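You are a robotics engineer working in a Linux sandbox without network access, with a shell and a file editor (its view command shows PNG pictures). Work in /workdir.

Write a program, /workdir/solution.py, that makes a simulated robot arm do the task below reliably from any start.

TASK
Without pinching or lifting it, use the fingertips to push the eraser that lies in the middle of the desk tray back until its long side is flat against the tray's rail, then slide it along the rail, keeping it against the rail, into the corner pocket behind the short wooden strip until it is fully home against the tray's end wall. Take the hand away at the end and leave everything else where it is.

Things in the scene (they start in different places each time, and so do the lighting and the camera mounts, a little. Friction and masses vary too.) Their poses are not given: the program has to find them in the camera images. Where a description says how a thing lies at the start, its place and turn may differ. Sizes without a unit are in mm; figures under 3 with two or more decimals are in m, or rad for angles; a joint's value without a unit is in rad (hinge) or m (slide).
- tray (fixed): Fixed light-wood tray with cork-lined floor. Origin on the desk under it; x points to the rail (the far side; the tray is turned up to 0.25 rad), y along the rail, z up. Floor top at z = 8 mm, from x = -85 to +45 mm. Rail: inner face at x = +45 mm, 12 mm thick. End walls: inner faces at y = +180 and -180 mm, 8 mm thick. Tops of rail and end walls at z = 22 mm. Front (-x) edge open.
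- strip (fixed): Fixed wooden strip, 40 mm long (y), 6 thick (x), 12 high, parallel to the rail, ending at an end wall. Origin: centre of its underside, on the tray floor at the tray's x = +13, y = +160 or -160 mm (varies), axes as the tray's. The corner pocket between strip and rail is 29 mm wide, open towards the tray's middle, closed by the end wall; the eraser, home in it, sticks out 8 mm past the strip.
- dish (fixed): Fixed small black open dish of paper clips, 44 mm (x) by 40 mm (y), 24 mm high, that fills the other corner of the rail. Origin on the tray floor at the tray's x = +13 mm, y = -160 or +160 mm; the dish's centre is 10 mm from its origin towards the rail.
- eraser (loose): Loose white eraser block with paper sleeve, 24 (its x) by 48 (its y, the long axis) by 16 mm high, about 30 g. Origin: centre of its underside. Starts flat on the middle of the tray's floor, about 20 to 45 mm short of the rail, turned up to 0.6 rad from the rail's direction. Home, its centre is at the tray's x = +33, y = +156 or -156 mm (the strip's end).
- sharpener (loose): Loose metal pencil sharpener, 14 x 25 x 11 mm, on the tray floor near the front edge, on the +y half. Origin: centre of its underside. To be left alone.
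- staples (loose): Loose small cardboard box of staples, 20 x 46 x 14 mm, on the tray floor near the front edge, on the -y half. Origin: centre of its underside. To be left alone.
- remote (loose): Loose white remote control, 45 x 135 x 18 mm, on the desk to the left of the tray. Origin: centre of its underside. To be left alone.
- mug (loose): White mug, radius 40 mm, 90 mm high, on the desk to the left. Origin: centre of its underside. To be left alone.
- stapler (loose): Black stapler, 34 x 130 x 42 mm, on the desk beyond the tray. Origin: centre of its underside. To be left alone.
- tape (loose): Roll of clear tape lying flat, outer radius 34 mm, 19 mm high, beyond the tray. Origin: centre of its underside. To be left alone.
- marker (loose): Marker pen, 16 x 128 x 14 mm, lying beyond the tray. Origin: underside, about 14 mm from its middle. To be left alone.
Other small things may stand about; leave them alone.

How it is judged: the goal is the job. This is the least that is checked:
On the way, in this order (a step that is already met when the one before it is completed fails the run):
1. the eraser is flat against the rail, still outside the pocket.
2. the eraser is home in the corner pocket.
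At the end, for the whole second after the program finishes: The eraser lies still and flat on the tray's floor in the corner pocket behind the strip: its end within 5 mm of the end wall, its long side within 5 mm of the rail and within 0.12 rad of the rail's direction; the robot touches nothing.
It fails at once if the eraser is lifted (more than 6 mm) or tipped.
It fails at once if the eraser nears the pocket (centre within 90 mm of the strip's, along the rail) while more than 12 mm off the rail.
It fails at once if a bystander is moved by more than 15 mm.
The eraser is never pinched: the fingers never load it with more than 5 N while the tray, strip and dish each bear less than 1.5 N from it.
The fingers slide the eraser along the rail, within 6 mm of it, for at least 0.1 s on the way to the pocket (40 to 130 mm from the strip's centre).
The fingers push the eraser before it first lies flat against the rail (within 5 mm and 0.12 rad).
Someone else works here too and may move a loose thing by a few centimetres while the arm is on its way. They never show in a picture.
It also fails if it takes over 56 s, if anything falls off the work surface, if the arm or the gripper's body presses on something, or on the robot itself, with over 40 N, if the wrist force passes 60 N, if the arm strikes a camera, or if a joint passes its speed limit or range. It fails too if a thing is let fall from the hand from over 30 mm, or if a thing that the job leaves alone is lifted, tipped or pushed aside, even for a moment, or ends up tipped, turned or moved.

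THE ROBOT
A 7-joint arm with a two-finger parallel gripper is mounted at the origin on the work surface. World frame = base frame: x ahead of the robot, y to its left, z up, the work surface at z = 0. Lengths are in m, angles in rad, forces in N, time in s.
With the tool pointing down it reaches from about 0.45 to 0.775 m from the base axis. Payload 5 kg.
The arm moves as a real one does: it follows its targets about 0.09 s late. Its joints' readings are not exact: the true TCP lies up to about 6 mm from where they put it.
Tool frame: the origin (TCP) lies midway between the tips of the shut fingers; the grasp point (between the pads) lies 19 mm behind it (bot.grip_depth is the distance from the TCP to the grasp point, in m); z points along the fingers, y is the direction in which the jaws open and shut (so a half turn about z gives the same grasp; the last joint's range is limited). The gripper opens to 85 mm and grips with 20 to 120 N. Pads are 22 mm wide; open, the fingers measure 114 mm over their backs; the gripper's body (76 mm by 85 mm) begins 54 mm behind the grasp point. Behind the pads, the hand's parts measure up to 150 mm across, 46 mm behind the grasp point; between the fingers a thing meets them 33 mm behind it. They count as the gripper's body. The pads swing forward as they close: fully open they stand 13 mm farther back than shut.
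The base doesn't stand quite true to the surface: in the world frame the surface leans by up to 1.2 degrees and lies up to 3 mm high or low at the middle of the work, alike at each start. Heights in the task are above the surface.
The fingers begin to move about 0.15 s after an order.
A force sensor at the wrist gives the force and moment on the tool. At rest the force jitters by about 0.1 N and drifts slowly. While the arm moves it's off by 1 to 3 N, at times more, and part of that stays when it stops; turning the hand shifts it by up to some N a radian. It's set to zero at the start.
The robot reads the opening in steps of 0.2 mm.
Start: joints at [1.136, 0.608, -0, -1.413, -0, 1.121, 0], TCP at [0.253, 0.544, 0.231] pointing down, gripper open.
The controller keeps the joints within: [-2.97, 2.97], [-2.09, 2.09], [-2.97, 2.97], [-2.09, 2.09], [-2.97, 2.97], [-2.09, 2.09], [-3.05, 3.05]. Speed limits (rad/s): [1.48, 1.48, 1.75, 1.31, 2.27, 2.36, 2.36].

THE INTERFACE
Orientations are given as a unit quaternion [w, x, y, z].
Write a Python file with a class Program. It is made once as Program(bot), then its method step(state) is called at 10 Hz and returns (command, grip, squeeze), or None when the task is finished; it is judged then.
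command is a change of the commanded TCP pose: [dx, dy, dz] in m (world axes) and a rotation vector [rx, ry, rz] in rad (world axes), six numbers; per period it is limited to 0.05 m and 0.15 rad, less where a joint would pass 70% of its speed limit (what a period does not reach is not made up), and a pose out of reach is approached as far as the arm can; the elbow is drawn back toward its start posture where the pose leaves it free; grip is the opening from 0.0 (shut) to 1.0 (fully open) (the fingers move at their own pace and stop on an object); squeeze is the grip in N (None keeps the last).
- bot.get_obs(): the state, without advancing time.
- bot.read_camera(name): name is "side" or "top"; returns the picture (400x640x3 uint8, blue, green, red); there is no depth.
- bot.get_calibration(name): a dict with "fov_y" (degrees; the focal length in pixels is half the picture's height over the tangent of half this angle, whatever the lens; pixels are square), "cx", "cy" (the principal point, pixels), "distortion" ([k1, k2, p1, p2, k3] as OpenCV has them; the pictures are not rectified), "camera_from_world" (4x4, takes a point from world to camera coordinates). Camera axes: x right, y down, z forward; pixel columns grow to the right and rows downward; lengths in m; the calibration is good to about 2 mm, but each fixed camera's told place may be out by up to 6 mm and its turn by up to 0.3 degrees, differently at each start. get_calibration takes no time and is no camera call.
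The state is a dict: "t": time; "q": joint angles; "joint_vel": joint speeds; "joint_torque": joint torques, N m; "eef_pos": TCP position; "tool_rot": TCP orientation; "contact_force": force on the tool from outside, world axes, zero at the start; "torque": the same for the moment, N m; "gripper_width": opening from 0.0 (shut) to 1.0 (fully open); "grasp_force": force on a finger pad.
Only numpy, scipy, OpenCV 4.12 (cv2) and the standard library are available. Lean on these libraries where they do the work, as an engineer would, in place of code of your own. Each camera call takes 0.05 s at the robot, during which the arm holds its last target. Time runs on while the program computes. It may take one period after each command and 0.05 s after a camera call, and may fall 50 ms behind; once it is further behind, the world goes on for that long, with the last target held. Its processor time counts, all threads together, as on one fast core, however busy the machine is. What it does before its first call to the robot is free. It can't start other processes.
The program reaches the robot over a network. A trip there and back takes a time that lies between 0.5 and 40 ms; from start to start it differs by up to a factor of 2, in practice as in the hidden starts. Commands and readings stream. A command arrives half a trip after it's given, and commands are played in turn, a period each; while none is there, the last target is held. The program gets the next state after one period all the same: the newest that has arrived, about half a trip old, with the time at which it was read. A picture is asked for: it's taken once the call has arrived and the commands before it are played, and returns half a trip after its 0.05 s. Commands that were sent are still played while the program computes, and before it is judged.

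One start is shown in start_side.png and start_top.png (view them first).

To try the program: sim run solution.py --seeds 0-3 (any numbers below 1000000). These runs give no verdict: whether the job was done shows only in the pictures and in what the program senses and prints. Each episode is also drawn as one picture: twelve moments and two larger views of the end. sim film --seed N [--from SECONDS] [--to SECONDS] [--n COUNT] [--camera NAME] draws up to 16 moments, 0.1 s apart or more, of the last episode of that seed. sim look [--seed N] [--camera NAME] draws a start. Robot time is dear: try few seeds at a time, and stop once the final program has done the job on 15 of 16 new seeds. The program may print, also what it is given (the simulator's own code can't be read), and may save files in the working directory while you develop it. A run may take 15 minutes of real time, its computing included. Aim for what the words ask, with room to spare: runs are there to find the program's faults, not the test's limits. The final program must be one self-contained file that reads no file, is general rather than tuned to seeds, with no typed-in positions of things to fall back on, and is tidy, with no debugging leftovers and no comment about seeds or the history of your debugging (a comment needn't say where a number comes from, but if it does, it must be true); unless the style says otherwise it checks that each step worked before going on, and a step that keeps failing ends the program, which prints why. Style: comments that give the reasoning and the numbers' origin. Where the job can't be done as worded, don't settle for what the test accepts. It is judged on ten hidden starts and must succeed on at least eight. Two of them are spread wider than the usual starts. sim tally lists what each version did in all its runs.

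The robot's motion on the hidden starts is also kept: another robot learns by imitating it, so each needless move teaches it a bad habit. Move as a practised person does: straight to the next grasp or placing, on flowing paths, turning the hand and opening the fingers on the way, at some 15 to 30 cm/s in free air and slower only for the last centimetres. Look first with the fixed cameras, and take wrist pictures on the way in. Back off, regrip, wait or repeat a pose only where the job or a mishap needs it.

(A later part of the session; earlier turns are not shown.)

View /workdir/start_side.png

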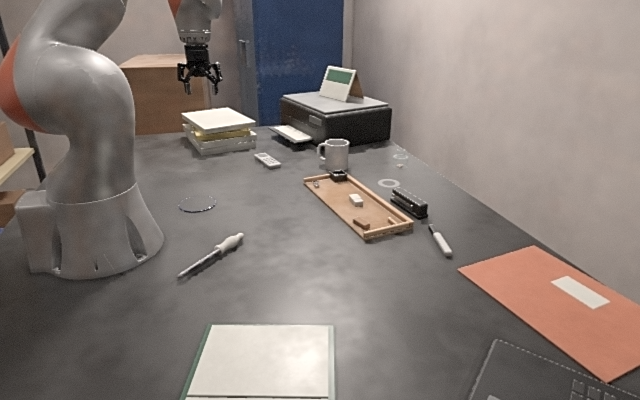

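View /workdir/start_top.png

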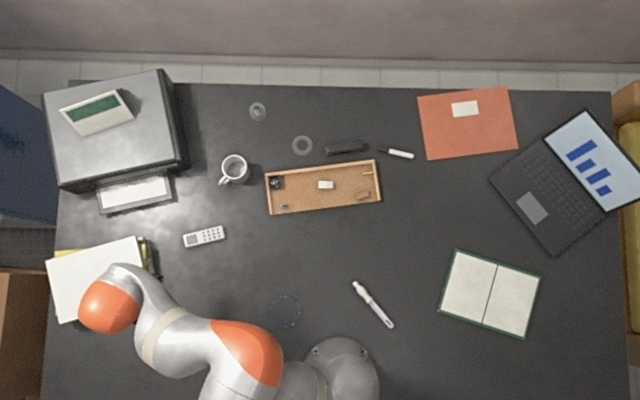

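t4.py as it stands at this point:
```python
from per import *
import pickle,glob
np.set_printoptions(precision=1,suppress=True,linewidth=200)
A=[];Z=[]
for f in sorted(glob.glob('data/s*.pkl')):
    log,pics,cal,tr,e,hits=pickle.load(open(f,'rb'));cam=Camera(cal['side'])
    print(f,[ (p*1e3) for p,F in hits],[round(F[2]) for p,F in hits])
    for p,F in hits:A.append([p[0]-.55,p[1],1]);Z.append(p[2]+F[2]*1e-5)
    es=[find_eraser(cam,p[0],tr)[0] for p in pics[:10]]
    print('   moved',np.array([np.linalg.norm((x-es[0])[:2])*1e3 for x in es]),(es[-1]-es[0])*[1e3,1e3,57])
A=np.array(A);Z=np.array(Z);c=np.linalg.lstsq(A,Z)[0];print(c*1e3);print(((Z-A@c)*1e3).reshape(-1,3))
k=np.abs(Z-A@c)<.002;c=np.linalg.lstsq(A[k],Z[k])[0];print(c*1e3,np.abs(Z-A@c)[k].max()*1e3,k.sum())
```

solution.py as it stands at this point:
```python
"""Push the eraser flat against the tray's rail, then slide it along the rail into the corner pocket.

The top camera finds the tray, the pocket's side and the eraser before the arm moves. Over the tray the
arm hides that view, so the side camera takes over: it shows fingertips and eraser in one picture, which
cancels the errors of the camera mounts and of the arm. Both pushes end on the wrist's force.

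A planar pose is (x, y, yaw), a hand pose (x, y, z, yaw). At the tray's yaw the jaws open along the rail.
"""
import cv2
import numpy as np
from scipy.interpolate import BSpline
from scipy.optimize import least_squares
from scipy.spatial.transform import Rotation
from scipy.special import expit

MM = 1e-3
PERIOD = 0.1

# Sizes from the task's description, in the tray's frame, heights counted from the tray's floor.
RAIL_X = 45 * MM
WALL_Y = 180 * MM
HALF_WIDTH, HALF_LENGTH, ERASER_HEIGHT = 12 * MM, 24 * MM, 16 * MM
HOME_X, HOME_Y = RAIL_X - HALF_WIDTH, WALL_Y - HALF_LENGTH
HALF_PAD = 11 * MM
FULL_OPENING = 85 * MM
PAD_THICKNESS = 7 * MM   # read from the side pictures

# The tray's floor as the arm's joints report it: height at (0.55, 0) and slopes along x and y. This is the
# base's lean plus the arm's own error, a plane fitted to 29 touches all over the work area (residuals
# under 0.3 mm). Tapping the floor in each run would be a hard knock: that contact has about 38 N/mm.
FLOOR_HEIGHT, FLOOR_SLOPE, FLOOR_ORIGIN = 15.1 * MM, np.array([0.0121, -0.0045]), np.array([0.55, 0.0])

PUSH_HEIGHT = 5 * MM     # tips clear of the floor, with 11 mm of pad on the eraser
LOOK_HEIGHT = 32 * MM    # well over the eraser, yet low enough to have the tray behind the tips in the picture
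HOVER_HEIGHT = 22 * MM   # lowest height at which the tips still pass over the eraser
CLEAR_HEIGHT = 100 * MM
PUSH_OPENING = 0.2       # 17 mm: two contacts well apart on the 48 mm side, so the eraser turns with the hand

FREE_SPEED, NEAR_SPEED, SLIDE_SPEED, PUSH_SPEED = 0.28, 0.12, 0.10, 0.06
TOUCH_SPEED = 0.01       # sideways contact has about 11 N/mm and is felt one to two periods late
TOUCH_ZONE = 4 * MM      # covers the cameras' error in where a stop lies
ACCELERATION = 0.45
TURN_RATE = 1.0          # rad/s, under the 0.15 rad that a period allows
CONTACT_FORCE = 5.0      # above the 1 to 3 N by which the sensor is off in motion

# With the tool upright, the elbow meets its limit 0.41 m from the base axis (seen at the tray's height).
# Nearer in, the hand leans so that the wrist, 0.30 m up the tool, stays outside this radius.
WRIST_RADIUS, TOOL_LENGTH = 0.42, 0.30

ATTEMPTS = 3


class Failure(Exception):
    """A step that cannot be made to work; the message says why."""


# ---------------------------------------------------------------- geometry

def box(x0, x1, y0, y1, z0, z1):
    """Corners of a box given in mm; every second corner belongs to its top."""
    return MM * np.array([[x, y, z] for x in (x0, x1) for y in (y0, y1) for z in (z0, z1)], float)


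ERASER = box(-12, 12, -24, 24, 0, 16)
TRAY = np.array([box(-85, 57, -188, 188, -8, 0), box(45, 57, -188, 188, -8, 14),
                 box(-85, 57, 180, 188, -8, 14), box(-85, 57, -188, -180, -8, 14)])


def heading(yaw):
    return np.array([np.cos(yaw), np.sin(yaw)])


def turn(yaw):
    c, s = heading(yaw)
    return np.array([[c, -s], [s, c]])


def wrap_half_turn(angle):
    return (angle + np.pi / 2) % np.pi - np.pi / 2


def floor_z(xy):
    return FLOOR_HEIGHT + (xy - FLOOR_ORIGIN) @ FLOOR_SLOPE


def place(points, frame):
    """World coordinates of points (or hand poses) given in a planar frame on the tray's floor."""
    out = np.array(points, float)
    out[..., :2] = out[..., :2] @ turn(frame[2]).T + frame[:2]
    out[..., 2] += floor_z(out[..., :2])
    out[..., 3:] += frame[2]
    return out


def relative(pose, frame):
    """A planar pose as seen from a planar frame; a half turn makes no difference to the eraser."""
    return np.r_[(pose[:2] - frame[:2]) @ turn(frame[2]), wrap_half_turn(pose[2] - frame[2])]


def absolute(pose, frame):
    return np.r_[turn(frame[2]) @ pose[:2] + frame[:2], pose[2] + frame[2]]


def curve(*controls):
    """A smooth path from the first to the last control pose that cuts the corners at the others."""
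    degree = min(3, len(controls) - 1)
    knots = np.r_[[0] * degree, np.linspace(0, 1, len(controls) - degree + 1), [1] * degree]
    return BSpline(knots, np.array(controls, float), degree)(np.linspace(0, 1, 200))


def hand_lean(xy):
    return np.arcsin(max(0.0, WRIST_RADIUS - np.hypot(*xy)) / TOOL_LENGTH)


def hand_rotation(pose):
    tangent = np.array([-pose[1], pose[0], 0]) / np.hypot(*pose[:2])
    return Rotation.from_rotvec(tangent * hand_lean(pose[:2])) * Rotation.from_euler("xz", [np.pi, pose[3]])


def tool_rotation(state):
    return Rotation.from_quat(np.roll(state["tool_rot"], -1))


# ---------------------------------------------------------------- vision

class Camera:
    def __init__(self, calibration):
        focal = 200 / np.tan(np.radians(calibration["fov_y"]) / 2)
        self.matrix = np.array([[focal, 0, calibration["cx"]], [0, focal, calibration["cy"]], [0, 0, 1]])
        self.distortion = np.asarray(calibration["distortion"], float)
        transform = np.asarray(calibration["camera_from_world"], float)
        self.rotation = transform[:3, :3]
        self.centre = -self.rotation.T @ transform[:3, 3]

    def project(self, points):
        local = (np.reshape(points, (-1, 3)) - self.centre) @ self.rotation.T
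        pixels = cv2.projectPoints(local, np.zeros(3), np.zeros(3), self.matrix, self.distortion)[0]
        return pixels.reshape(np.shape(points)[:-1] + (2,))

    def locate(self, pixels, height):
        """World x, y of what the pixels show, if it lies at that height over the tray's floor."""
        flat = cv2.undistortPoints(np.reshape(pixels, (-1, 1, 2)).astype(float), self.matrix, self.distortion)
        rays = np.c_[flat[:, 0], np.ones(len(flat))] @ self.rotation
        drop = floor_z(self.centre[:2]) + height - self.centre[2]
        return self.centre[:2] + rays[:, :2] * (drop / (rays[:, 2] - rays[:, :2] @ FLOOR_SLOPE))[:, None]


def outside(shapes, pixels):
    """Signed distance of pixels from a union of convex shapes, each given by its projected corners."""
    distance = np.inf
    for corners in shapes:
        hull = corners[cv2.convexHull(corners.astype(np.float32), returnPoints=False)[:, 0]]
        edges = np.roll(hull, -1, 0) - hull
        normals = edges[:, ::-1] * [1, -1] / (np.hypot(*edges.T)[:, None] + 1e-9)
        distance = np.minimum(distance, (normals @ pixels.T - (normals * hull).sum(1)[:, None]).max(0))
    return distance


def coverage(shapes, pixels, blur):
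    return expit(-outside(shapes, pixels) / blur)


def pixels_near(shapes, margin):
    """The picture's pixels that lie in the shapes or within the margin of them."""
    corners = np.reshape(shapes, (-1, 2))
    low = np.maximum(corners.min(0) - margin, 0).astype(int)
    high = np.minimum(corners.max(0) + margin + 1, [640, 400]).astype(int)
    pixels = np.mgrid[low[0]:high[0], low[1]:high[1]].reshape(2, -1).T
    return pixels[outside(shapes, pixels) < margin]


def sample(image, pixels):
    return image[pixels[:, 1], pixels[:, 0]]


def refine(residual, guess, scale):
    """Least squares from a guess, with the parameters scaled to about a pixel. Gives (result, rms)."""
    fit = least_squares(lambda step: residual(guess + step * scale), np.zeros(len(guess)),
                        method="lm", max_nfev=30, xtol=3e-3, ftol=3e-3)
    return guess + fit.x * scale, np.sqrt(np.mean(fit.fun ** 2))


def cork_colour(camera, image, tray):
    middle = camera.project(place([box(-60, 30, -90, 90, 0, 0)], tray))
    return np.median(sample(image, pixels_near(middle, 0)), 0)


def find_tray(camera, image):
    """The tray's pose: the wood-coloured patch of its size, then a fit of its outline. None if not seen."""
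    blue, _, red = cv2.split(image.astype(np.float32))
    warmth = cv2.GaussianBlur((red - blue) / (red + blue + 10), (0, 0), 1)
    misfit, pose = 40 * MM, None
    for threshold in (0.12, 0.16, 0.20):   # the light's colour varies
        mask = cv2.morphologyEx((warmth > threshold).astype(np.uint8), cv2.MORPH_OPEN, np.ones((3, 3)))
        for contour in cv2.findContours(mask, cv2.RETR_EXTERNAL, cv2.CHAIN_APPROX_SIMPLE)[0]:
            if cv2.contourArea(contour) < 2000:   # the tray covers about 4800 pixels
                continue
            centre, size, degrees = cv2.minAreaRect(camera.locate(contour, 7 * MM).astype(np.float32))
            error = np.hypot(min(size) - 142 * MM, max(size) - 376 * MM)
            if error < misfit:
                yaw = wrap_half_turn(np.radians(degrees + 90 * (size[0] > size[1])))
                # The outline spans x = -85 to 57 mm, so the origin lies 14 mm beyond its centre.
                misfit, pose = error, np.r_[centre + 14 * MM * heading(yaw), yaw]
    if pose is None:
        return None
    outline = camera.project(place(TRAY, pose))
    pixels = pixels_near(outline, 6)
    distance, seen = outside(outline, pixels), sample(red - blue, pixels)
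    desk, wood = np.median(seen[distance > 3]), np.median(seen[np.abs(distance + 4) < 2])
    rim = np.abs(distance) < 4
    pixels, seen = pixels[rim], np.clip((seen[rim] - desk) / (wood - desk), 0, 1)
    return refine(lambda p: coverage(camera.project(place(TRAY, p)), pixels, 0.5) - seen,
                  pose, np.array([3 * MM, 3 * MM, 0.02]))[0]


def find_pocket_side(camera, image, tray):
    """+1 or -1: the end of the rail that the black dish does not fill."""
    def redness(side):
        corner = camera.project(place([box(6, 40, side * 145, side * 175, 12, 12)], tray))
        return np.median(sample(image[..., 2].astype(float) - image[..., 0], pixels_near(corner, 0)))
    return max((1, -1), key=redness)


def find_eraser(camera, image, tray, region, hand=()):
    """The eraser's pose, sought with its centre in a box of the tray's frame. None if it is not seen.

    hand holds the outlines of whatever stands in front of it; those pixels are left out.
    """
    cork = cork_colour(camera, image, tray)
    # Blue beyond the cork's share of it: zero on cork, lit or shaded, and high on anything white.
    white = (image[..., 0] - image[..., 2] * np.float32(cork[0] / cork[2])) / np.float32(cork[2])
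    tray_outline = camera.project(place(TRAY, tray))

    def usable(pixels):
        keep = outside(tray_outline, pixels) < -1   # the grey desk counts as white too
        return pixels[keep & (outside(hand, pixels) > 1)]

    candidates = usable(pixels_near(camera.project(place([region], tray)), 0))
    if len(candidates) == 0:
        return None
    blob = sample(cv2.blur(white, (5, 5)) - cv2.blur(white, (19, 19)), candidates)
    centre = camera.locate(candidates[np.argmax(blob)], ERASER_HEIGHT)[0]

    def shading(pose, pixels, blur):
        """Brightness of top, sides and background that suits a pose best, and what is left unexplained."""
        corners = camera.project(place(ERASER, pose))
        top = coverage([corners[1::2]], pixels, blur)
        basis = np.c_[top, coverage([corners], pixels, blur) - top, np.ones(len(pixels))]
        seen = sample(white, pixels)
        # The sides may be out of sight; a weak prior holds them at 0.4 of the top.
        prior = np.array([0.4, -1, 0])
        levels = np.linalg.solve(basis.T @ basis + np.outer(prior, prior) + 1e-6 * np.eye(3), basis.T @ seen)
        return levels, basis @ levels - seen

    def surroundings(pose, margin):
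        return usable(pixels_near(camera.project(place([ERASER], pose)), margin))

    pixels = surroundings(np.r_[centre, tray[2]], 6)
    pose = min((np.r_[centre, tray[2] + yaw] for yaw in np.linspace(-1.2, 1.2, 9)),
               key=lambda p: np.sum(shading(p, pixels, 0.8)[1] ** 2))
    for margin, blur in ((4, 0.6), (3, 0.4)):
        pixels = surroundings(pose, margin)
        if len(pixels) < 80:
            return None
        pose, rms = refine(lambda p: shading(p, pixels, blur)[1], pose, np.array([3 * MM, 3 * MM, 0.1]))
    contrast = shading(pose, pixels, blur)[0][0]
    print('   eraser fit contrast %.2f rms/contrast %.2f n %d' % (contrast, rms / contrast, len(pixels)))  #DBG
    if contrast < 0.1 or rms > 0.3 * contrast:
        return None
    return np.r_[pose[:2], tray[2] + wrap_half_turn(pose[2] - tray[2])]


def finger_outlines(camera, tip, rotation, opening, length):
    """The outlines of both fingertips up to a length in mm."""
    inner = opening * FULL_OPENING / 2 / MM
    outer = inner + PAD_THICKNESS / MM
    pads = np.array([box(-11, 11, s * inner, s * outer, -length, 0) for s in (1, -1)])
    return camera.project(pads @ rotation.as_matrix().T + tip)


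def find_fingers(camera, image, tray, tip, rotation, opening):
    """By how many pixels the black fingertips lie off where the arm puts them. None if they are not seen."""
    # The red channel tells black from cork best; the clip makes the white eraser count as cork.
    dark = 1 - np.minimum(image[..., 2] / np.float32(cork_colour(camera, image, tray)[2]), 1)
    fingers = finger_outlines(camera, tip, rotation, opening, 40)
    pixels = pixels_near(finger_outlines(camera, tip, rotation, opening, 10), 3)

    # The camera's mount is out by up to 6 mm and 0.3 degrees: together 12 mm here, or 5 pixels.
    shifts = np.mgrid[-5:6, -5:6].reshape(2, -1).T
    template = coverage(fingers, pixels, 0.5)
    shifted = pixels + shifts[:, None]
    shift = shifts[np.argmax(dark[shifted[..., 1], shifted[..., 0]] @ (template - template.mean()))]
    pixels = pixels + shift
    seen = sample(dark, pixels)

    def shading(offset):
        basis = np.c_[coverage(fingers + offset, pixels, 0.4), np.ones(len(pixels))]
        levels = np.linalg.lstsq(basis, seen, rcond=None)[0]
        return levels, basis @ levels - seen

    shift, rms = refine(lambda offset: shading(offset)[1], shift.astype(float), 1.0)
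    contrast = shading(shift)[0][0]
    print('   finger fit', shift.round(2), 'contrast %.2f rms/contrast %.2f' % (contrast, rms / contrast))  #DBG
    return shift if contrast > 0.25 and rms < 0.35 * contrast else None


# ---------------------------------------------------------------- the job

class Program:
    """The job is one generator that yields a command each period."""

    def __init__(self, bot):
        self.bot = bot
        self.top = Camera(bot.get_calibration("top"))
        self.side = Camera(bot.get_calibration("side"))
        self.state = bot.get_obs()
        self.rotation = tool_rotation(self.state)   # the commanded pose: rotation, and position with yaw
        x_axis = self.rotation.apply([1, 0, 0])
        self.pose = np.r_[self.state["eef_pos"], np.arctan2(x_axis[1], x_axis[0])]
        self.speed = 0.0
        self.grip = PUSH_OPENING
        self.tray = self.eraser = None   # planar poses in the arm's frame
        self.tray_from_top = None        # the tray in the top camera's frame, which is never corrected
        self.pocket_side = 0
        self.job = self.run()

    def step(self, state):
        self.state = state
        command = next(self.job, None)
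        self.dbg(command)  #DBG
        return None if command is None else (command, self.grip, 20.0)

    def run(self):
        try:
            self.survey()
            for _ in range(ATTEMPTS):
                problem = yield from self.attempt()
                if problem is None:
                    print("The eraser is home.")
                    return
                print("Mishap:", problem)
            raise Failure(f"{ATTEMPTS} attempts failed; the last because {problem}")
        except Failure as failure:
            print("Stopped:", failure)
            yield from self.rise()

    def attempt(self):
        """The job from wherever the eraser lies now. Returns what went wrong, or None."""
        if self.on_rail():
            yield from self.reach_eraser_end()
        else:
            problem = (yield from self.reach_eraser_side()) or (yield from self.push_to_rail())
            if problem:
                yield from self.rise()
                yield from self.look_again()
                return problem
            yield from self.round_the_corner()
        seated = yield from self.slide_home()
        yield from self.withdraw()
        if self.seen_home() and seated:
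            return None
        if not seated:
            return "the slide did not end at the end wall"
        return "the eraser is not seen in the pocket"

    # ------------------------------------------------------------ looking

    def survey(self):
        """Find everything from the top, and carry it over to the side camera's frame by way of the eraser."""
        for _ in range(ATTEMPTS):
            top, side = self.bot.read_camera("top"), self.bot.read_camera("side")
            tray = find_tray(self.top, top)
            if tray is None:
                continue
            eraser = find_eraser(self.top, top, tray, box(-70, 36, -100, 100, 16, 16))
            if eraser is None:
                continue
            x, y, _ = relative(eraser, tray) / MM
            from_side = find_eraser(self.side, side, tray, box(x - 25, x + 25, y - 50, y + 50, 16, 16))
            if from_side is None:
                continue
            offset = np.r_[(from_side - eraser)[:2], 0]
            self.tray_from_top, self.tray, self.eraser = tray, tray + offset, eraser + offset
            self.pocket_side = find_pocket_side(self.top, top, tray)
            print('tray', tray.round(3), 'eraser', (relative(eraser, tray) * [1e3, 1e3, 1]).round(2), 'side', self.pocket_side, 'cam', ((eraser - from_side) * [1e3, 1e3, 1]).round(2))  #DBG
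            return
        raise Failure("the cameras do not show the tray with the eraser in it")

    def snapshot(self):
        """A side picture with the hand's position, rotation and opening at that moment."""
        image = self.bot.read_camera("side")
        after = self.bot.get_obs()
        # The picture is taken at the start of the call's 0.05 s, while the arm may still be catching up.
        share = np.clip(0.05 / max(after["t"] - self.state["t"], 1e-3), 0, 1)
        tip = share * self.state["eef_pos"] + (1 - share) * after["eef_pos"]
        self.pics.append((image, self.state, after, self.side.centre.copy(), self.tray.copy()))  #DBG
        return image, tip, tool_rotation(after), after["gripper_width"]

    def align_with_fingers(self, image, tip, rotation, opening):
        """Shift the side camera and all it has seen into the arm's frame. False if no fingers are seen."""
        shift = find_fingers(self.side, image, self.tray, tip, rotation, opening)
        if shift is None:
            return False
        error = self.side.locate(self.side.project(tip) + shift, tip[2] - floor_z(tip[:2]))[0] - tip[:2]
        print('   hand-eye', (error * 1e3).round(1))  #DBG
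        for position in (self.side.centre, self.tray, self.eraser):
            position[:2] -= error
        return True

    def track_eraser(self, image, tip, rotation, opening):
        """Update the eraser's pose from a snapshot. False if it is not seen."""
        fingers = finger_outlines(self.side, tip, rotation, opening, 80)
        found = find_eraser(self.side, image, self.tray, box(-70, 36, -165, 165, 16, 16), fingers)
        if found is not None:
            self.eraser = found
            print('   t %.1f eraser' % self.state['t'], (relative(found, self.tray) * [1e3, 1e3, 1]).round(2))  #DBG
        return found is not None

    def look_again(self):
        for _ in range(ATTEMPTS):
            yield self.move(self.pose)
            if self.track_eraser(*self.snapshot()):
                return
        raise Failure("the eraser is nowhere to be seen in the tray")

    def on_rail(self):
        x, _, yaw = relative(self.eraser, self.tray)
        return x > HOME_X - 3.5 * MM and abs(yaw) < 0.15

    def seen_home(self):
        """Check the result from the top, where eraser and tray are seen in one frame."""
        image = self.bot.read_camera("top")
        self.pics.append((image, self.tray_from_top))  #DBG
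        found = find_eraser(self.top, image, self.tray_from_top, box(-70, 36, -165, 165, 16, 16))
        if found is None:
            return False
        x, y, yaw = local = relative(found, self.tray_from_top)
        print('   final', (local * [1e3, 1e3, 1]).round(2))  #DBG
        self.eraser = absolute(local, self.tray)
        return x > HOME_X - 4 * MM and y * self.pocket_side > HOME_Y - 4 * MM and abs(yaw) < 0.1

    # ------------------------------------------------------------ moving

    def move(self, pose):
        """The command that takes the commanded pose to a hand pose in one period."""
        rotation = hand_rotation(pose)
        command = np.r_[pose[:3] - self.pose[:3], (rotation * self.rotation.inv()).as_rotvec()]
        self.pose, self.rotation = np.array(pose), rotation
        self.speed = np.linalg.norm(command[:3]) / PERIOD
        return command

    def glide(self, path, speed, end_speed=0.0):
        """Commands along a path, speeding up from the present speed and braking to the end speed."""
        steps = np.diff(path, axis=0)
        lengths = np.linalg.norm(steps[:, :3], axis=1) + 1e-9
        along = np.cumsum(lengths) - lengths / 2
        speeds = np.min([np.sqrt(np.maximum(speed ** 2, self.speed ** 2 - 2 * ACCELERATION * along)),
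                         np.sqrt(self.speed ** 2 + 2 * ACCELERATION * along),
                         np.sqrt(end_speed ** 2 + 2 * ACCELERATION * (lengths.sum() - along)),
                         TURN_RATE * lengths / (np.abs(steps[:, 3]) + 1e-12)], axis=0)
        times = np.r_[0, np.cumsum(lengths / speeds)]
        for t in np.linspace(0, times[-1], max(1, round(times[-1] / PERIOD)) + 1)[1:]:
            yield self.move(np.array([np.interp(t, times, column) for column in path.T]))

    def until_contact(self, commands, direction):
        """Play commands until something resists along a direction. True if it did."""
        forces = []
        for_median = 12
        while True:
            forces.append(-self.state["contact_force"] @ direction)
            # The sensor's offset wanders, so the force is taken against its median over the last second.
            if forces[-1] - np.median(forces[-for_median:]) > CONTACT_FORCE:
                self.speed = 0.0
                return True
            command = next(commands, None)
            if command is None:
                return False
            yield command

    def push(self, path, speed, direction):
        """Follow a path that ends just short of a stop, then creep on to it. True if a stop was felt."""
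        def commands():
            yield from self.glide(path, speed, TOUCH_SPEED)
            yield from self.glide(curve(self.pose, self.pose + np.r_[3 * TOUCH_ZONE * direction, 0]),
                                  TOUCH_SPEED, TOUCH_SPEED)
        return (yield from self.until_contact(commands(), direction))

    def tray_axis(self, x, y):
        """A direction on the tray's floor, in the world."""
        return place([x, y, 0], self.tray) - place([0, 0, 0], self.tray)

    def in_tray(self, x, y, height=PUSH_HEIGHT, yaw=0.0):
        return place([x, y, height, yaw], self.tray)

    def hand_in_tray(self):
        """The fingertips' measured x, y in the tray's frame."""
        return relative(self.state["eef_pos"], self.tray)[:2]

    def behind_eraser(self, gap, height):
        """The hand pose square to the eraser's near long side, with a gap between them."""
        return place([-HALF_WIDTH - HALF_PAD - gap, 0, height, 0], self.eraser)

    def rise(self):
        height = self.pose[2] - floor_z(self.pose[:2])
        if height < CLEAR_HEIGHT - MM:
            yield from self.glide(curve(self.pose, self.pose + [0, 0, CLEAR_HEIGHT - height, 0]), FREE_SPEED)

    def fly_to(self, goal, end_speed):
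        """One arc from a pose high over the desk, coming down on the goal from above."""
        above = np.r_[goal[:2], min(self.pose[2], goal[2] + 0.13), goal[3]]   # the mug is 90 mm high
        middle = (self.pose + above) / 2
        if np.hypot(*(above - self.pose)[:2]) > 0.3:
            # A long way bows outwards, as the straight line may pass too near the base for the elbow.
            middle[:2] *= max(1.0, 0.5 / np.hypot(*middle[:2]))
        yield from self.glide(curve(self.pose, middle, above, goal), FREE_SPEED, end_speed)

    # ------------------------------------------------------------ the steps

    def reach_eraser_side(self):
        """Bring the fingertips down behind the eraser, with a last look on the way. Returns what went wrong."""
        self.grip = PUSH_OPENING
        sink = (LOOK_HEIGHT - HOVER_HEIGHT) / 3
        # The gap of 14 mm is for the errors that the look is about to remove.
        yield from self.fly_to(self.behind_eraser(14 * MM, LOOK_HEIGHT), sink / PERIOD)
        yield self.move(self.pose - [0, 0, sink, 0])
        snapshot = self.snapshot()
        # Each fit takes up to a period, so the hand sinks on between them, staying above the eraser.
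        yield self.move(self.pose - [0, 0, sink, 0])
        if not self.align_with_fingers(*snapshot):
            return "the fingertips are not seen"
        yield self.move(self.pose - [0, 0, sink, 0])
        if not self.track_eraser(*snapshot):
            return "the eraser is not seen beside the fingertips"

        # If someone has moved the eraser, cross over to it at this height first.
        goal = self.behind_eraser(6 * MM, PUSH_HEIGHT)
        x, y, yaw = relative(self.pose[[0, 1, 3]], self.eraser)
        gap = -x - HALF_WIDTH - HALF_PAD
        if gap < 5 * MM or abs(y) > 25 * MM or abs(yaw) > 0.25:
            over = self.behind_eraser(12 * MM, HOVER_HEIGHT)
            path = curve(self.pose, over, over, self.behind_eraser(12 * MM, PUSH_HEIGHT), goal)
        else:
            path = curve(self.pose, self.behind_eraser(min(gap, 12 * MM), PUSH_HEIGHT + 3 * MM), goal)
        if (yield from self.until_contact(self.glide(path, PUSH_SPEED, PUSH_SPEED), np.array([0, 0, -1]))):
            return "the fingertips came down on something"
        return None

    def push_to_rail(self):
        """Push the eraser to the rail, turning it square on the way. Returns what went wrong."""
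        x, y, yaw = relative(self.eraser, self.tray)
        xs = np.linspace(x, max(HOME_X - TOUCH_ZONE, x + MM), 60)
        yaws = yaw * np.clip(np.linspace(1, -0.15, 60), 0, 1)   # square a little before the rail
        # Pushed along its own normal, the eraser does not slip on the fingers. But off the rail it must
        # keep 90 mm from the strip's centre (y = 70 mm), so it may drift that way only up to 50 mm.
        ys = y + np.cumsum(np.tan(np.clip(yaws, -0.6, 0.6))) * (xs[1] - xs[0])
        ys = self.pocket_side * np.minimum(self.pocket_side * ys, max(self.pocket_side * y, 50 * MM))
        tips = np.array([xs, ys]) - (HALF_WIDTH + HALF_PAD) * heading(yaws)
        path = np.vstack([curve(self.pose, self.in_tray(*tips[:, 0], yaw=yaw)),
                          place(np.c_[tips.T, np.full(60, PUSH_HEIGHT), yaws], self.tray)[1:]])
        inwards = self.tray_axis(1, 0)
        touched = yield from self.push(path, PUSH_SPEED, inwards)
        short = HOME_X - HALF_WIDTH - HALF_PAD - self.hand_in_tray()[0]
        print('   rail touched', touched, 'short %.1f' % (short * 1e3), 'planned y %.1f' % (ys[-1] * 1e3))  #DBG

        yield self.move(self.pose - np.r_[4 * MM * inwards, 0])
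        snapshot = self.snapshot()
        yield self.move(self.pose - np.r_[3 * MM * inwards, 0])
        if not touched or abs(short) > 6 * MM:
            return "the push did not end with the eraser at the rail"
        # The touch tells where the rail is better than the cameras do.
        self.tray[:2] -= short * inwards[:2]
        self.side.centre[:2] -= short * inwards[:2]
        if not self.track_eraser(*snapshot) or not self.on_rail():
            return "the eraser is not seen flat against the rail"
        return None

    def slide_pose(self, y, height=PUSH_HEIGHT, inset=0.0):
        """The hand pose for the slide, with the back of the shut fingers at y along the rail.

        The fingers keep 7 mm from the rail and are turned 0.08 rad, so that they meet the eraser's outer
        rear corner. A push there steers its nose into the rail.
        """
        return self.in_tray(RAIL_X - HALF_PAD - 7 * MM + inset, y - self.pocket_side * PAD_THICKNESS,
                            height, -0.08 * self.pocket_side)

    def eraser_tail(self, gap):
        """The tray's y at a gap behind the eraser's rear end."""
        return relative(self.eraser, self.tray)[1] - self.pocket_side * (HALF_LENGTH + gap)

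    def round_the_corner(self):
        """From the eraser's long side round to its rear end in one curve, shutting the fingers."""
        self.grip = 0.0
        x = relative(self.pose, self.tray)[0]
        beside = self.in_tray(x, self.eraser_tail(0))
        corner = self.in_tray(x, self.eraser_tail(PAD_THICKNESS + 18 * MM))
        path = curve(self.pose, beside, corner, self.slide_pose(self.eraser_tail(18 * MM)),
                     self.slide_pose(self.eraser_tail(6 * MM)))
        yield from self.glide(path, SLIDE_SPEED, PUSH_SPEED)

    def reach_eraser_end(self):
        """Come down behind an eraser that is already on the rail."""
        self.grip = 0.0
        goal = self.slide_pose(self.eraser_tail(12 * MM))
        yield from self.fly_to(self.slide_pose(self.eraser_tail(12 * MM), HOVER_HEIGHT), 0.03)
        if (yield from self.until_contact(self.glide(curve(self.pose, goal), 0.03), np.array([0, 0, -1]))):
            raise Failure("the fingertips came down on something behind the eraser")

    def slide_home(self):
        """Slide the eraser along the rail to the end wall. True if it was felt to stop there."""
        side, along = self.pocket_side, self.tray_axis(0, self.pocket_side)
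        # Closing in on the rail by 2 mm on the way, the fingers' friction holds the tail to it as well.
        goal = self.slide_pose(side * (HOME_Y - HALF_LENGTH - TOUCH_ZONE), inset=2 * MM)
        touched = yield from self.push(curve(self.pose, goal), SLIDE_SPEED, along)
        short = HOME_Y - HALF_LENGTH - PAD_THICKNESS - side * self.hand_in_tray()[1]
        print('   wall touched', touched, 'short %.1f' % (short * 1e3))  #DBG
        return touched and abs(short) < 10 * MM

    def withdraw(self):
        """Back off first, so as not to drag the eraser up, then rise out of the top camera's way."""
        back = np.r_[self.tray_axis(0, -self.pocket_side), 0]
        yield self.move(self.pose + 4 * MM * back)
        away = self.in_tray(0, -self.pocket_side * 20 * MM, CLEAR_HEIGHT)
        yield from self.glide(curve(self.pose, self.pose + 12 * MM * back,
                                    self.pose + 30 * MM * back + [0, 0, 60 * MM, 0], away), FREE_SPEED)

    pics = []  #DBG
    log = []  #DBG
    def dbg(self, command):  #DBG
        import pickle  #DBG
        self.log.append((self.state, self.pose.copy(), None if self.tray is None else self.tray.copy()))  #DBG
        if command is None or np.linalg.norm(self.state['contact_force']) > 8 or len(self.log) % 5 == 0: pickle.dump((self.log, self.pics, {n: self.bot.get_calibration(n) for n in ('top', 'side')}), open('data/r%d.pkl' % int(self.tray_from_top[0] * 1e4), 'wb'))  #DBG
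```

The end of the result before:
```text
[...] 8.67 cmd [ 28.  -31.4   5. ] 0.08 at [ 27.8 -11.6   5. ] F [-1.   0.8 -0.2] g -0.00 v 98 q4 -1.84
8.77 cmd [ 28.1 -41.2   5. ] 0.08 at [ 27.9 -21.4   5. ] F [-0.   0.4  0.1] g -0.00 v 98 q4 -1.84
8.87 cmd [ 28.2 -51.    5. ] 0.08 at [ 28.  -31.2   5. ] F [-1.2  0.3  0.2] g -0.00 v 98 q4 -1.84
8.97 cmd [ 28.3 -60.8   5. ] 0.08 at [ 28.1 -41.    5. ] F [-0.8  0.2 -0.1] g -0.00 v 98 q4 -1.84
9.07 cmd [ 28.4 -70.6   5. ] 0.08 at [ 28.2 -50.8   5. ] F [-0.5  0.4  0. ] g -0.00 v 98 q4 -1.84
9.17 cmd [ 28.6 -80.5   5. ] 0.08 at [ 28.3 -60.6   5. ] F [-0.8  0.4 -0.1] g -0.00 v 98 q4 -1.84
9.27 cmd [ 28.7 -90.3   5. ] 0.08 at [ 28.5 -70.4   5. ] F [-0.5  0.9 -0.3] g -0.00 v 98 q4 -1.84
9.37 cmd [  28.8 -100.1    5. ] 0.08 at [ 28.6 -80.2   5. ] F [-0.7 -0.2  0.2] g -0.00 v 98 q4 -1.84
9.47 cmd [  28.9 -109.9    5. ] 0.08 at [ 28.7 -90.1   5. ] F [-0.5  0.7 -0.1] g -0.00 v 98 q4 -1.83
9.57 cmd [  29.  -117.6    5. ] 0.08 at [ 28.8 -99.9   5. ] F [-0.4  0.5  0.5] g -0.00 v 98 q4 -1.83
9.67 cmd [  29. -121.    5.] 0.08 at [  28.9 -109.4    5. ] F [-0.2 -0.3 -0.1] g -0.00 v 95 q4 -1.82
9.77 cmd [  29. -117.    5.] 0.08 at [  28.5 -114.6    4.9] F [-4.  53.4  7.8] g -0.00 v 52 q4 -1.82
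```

```bash
cd /workdir; python3 - <<'E'
s=open('solution.py').read()
s=s.replace('''    middle = camera.project(place([box(-60, 30, -90, 90, 0, 0)], tray))
    return np.median(sample(image, pixels_near(middle, 0)), 0)
''','''    """The floor's colour: the median over those of its pixels that are not grey, white or the arm's orange."""
    floor = camera.project(place([box(-70, 35, -170, 170, 0, 0)], tray))
    colours = sample(image, pixels_near(floor, 0)).astype(float)
    blue, green, red = colours.T
    wood = (blue < 0.85 * red) & (green > 0.68 * red)
    return np.median(colours[wood] if wood.any() else colours, 0)
''')
s=s.replace("def find_eraser(camera, image, tray, region, hand=()):","def find_eraser(camera, image, tray, region, hand=(), expected=None):")
s=s.replace("/ np.float32(cork[2])\n    tray_outline","/ np.float32(cork[2])\n    white = white / ((image[..., 2] + np.float32(10)) / np.float32(cork[2] + 10)) ** GAM\n    tray_outline").replace("ATTEMPTS = 3","ATTEMPTS = 3\nGAM = 0\nSIDE=.4\nMG=1")
s=s.replace("np.array([0.4, -1, 0])","np.array([SIDE, -1, 0])").replace("outside(hand, pixels) > 1","outside(hand, pixels) > MG")
s=s.replace("""    pose = min((np.r_[centre, tray[2] + yaw] for yaw in np.linspace(-1.2, 1.2, 9)),
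""","""    pose = expected if expected is not None else min((np.r_[centre, tray[2] + yaw] for yaw in np.linspace(-1.2, 1.2, 9)),
""")
open('solution.py','w').write(s)
E
cat > t7.py <<'E'
import solution as S
from solution import *
import pickle,glob,io,contextlib
np.set_printoptions(precision=2,suppress=True,linewidth=200)
reg=box(-70,36,-165,165,16,16)
D=[pickle.load(open(f,'rb')) for f in sorted(glob.glob('data/s*.pkl'))]
Rr=[pickle.load(open(f,'rb')) for f in sorted(glob.glob('data/r*.pkl'))]
for S.GAM,S.SIDE in((0,.4),(.5,.55),(1,.7)):
  E=[];E0=[];E2=[]
  with contextlib.redirect_stdout(io.StringIO()):
    for log,pics,cal,tr,e,hits in D:
        cam=Camera(cal['side']);top=Camera(cal['top']);tr=find_tray(top,pics[0][1]);e=find_eraser(top,pics[0][1],tr,reg)
        x,y,_=relative(e,tr)/MM
        e0=find_eraser(cam,pics[0][0],tr,box(x-25,x+25,y-50,y+50,16,16));E0.append((e0-e)*[1e3,1e3,1]);tr=tr+np.r_[(e0-e)[:2],0]
        for k in(8,9):
            o=pics[k][2];F=finger_outlines(cam,o['eef_pos'],tool_rotation(o),.2,80);sh=find_fingers(cam,pics[k][0],tr,o['eef_pos'],tool_rotation(o),.2)
            q=find_eraser(cam,pics[k][0],tr,reg,F+sh);E.append((q-np.r_[e0[:2],e[2]])*[1e3,1e3,1] if q is not None else [99]*3)
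    for log,pics,cal in Rr:
        p=pics[1];cam=Camera(cal['side']);cam.centre=p[3];tr=p[4];F=finger_outlines(cam,p[2]['eef_pos'],tool_rotation(p[2]),.2,80)
        y=relative(p[2]['eef_pos'],tr)[1]
        q=find_eraser(cam,p[0],tr,reg,F,absolute(np.array([.033,y,0]),tr));E2.append([99]*3 if q is None else (relative(q,tr)-[.033,y,0])*[1e3,1e3,1])
  print(S.GAM,'start yaw',np.array(E0)[:,2],'y',np.array(E0)[:,1]);print(np.array(E).T);print(np.array(E2).T)
E
python3 t7.py
```

```text
0 start yaw [-0.   -0.08  0.01 -0.02  0.02 -0.07 -0.05 -0.03 -0.03 -0.03] y [  1.36 -31.77 -12.02 -13.65  -9.32  -9.8   -8.85   2.26  -2.91  -3.43]
[[ 0.46  0.24  1.24  0.24  0.27  0.2   0.56  1.59 -0.06  0.22  1.33  0.07  1.72  0.88 -0.48  1.84 -0.01  0.07  0.06  0.16]
 [-1.82 -1.68  2.83  4.28  0.66  0.5  -3.95  1.32 -0.34  0.29 -0.59  0.31 -0.74 -1.11  0.14 -3.58 -0.83 -0.   -0.58 -0.62]
 [-0.05 -0.04 -0.05  0.    0.   -0.   -0.05 -0.08  0.02  0.   -0.1  -0.06 -0.17 -0.11  0.02 -0.11 -0.02 -0.03 -0.03 -0.03]]
[[ 4.85 -1.31  1.78 -0.62]
 [-3.29  3.95 -5.69 -1.34]
 [-0.07 -0.11 -0.08  0.06]]
0.5 start yaw [-0.01 -0.08  0.   -0.01 -0.   -0.07 -0.05 -0.04 -0.03 -0.03] y [  2.01 -32.08 -11.63 -13.05  -8.03  -9.7   -8.53   2.8   -2.98  -3.57]
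[[ 0.41  0.07  1.3   0.36  0.37  0.27  0.54  1.17  0.02  0.23  1.23  0.05  1.95  0.88 -0.4   0.56  0.02  0.07  0.09  0.2 ]
 [-2.89 -2.17  2.78  4.93  0.65  0.66 -2.45  0.14 -0.55  0.16 -1.37  0.21 -1.   -0.7   0.57 -2.56 -0.88  0.01 -0.61 -0.7 ]
 [-0.07 -0.04 -0.06  0.   -0.   -0.   -0.04 -0.07  0.   -0.01 -0.07 -0.06 -0.19 -0.07  0.02 -0.   -0.03 -0.03 -0.03 -0.03]]
[[ 4.97 -1.3   2.25 -0.31]
 [-4.09  3.99 -5.64 -1.99]
 [-0.06 -0.11 -0.08  0.05]]
Traceback (most recent call last):
  File "/workdir/t7.py", line 14, in <module>
    e0=find_eraser(cam,pics[0][0],tr,box(x-25,x+25,y-50,y+50,16,16));E0.append((e0-e)*[1e3,1e3,1]);tr=tr+np.r_[(e0-e)[:2],0]
                                                                                ~~^~
TypeError: unsupported operand type(s) for -: 'NoneType' and 'float'
```

```bash
cd /workdir; python3 - <<'E'
s=open('solution.py').read()
s=s.replace("    white = white / ((image[..., 2] + np.float32(10)) / np.float32(cork[2] + 10)) ** GAM\n","").replace("\nGAM = 0\nSIDE=.4\nMG=1","").replace("[SIDE, -1","[0.4, -1").replace("> MG","> 1")
a=s.index("    pixels = surroundings(np.r_[centre, tray[2]], 6)");b=s.index("    contrast = shading(pose, pixels, blur)")
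s=s[:a]+'''    def misfit(pose, pixels, blur):
        # Half hidden, the eraser fits many turns about equally well; a bounded pull prefers the expected one.
        pull = 0.0 if expected is None else 0.7 * np.tanh(wrap_half_turn(pose[2] - expected[2]) / 0.4)
        return np.r_[shading(pose, pixels, blur)[1], pull]

    guesses = [np.r_[centre, tray[2] + yaw] for yaw in np.linspace(-1.2, 1.2, 9)]
    if expected is not None:
        guesses.append(expected)
    pixels = surroundings(guesses[4], 6)
    pose = min(guesses, key=lambda p: np.sum(misfit(p, pixels, 0.8) ** 2))
    for margin, blur in ((4, 0.6), (3, 0.4)):
        pixels = surroundings(pose, margin)
        if len(pixels) < 80:
            return None
        pose, rms = refine(lambda p: misfit(p, pixels, blur), pose, np.array([3 * MM, 3 * MM, 0.1]))
'''+s[b:]
s=s.replace("box(-70, 36, -165, 165, 16, 16), fingers)","box(-70, 36, -165, 165, 16, 16), fingers, self.eraser)")
s=s.replace("        if not self.track_eraser(*snapshot) or not self.on_rail():","        self.eraser = absolute(np.array([HOME_X, ys[-1], 0.0]), self.tray)\n        if not self.track_eraser(*snapshot) or not self.on_rail():")
s=s.replace("0.42, 0.30","0.43, 0.30")
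s=s.replace("PAD_THICKNESS = 7 * MM   # read from the side pictures","PAD_THICKNESS = 7 * MM   # read from the side pictures\nFINGER_BACK = 14.5 * MM")
s=s.replace("y - self.pocket_side * PAD_THICKNESS","y - self.pocket_side * FINGER_BACK").replace("eraser_tail(PAD_THICKNESS + 18 * MM)","eraser_tail(FINGER_BACK + 18 * MM)").replace("HALF_LENGTH - PAD_THICKNESS - side","HALF_LENGTH - FINGER_BACK - side")
open('solution.py','w').write(s)
# measuring variant with wide margins
s=s.replace("HOME_Y - HALF_LENGTH - TOUCH_ZONE","HOME_Y - HALF_LENGTH - 10*MM").replace("3 * TOUCH_ZONE * direction","7 * TOUCH_ZONE * direction").replace("abs(short) > 6 * MM","abs(short) > 10 * MM").replace("abs(short) < 10 * MM","abs(short) < 20 * MM").replace("18 * MM","24 * MM")
open('meas.py','w').write(s)
E
rm data/r*; sim run meas.py --seeds 0-9 | grep -v -e drawn -e "eraser fit" -e printed
```

```text
seed 0: ran (24.69 s)
  peaks (forces smoothed over 0.04 s; joint_speed as a share of its limit): {'wrist_N': 17.93, 'joint_speed': 0.39}
    tray [ 0.449  0.046 -0.248] eraser [  0.68 -28.27  -0.38] side 1 cam [ 6.220e+00  1.198e+01 -1.000e-02]
       finger fit [0.15 0.65] contrast 0.78 rms/contrast 0.19
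       hand-eye [-0.3 -4.1]
       t 3.2 eraser [  1.4  -26.53  -0.35]
       rail touched True short -0.1 planned y -30.9
       t 4.9 eraser [ 3.294e+01 -2.894e+01 -2.000e-02]
       wall touched True short -6.2
    Mishap: the eraser is not seen in the pocket
       wall touched True short -5.7
    Mishap: the eraser is not seen in the pocket
       wall touched True short -5.7
    Mishap: the eraser is not seen in the pocket
    Stopped: 3 attempts failed; the last because the eraser is not seen in the pocket
seed 1: ran (11.77 s)
  peaks (forces smoothed over 0.04 s; joint_speed as a share of its limit): {'wrist_N': 12.04, 'joint_speed': 0.41}
    tray [0.445 0.161 0.224] eraser [-6.53 18.28 -0.06] side -1 cam [-3.12 31.75  0.08]
       finger fit [1.42 1.35] contrast 0.82 rms/contrast 0.18
       hand-eye [  2.1 -10.9]
       t 2.8 eraser [-5.79 21.26 -0.09]
       rail touched True short -6.5 planned y 19.8
       t 5.3 eraser [48.2  45.47  0.  ]
       wall touched True short 4.7
       final [  32.95 -155.42    0.  ]
    The eraser is home.
seed 2: ran (10.79 s)
  peaks (forces smoothed over 0.04 s; joint_speed as a share of its limit): {'wrist_N': 18.22, 'joint_speed': 0.31}
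    tray [ 0.622  0.049 -0.203] eraser [-5.66 11.11  0.15] side -1 cam [8.05 2.83 0.03]
       finger fit [ 0.64 -1.38] contrast 0.83 rms/contrast 0.16
       hand-eye [4.5 8.3]
       t 3.3 eraser [-5.54 10.36  0.14]
       rail touched True short -2.0 planned y 12.5
       t 5.3 eraser [3.251e+01 1.221e+01 2.000e-02]
       wall touched True short 7.6
       final [ 3.1480e+01 -1.5421e+02  1.0000e-02]
    The eraser is home.
seed 3: ran (12.53 s)
  peaks (forces smoothed over 0.04 s; joint_speed as a share of its limit): {'wrist_N': 19.15, 'joint_speed': 0.35}
    tray [ 0.592 -0.071  0.043] eraser [-6.52  4.05  0.54] side 1 cam [5.43 8.91 0.05]
       finger fit [0.84 1.52] contrast 0.70 rms/contrast 0.29
       hand-eye [-0.8 -8.1]
       t 3.7 eraser [-6.1  3.7  0.5]
       rail touched True short -2.9 planned y 11.8
       t 6.0 eraser [34.38  7.78 -0.05]
       wall touched True short -5.2
       final [ 3.2090e+01  1.5591e+02 -1.0000e-02]
    The eraser is home.
seed 4: ran (11.07 s)
  peaks (forces smoothed over 0.04 s; joint_speed as a share of its limit): {'wrist_N': 20.23, 'joint_speed': 0.34}
    tray [ 0.532  0.056 -0.217] eraser [-5.96 19.69 -0.16] side -1 cam [ 0.45  9.27 -0.02]
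       finger fit [-1.    0.99] contrast 0.55 rms/contrast 0.15
       hand-eye [-4.2 -5.9]
       t 3.1 eraser [-5.81 20.07 -0.15]
       rail touched True short -1.0 planned y 17.7
       t 5.1 eraser [ 3.227e+01  1.495e+01 -1.000e-02]
       wall touched True short 3.8
       final [ 3.2240e+01 -1.5317e+02  3.0000e-02]
    The eraser is home.
seed 5: ran (19.43 s)
  peaks (forces smoothed over 0.04 s; joint_speed as a share of its limit): {'wrist_N': 12.09, 'joint_speed': 0.43}
    tray [ 0.44   0.155 -0.111] eraser [-6.11 26.9   0.41] side 1 cam [ 2.42 -1.26  0.01]
       finger fit [-0.82 -1.46] contrast 0.75 rms/contrast 0.16
       hand-eye [-0.3 11.9]
       t 2.7 eraser [-5.51 25.79  0.38]
       rail touched True short -1.0 planned y 31.7
       t 4.8 eraser [3.866e+01 4.162e+01 2.000e-02]
       wall touched True short -9.3
       final [24.9  38.8  -1.24]
    Mishap: the eraser is not seen in the pocket
       finger fit [0.68 0.48] contrast 0.57 rms/contrast 0.34
       hand-eye [ 1.1 -4.7]
       t 13.0 eraser [ 3.2280e+01  1.5046e+02 -1.0000e-02]
    Mishap: the eraser is not seen beside the fingertips
       wall touched True short -4.4
    Mishap: the eraser is not seen in the pocket
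    Stopped: 3 attempts failed; the last because the eraser is not seen in the pocket
seed 6: ran (12.12 s)
  peaks (forces smoothed over 0.04 s; joint_speed as a share of its limit): {'wrist_N': 9.74, 'joint_speed': 0.34}
    tray [ 0.603 -0.045 -0.061] eraser [-12.21  28.81   0.34] side 1 cam [-0.69 -2.26  0.03]
       finger fit [ 0.58 -0.69] contrast 0.90 rms/contrast 0.14
       hand-eye [2.7 3.7]
       t 3.5 eraser [-12.27  28.14   0.37]
       rail touched True short -2.4 planned y 35.0
       t 5.7 eraser [3.365e+01 3.472e+01 1.000e-02]
       wall touched True short -6.4
       final [ 3.0980e+01  1.5669e+02 -2.0000e-02]
    The eraser is home.
seed 7: ran (12.53 s)
  peaks (forces smoothed over 0.04 s; joint_speed as a share of its limit): {'wrist_N': 19.58, 'joint_speed': 0.32}
    tray [ 0.635  0.029 -0.131] eraser [-8.88 -3.56  0.06] side 1 cam [8.64 3.43 0.03]
       finger fit [-1.83 -0.22] contrast 0.76 rms/contrast 0.13
       hand-eye [-4.2  3.1]
       t 3.4 eraser [-8.72 -3.95  0.05]
       rail touched True short -1.8 planned y -3.2
       t 5.6 eraser [ 3.289e+01 -4.390e+00  1.000e-02]
       wall touched True short -7.6
       final [ 3.1910e+01  1.5526e+02 -2.0000e-02]
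    The eraser is home.
seed 8: ran (11.04 s)
  peaks (forces smoothed over 0.04 s; joint_speed as a share of its limit): {'wrist_N': 15.18, 'joint_speed': 0.38}
    tray [0.47  0.062 0.143] eraser [ -9.18 -17.32  -0.09] side -1 cam [ 3.17 13.69  0.02]
       finger fit [1.11 1.37] contrast 0.60 rms/contrast 0.18
       hand-eye [ 1.3 -8.8]
       t 3.2 eraser [ -7.15 -15.81  -0.15]
       rail touched True short -4.7 planned y -18.2
       t 5.7 eraser [ 3.431e+01 -1.601e+01 -3.000e-02]
       wall touched True short 5.4
       final [ 3.1430e+01 -1.5329e+02 -2.0000e-02]
    The eraser is home.
seed 9: ran (23.38 s)
  peaks (forces smoothed over 0.04 s; joint_speed as a share of its limit): {'wrist_N': 19.25, 'joint_speed': 0.36}
    tray [ 0.59  -0.088  0.136] eraser [-12.37  21.3    0.35] side -1 cam [15.04  9.79  0.07]
       finger fit [-1.27  0.41] contrast 0.65 rms/contrast 0.21
       hand-eye [-3.5 -1.3]
       t 3.7 eraser [-11.59  20.48   0.3 ]
       rail touched True short -5.1 planned y 25.9
       t 6.2 eraser [36.51 22.89 -0.07]
       wall touched True short 2.8
    Mishap: the eraser is not seen in the pocket
       wall touched True short 2.8
    Mishap: the eraser is not seen in the pocket
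       wall touched True short 2.8
    Mishap: the eraser is not seen in the pocket
    Stopped: 3 attempts failed; the last because the eraser is not seen in the pocket
10 run
```

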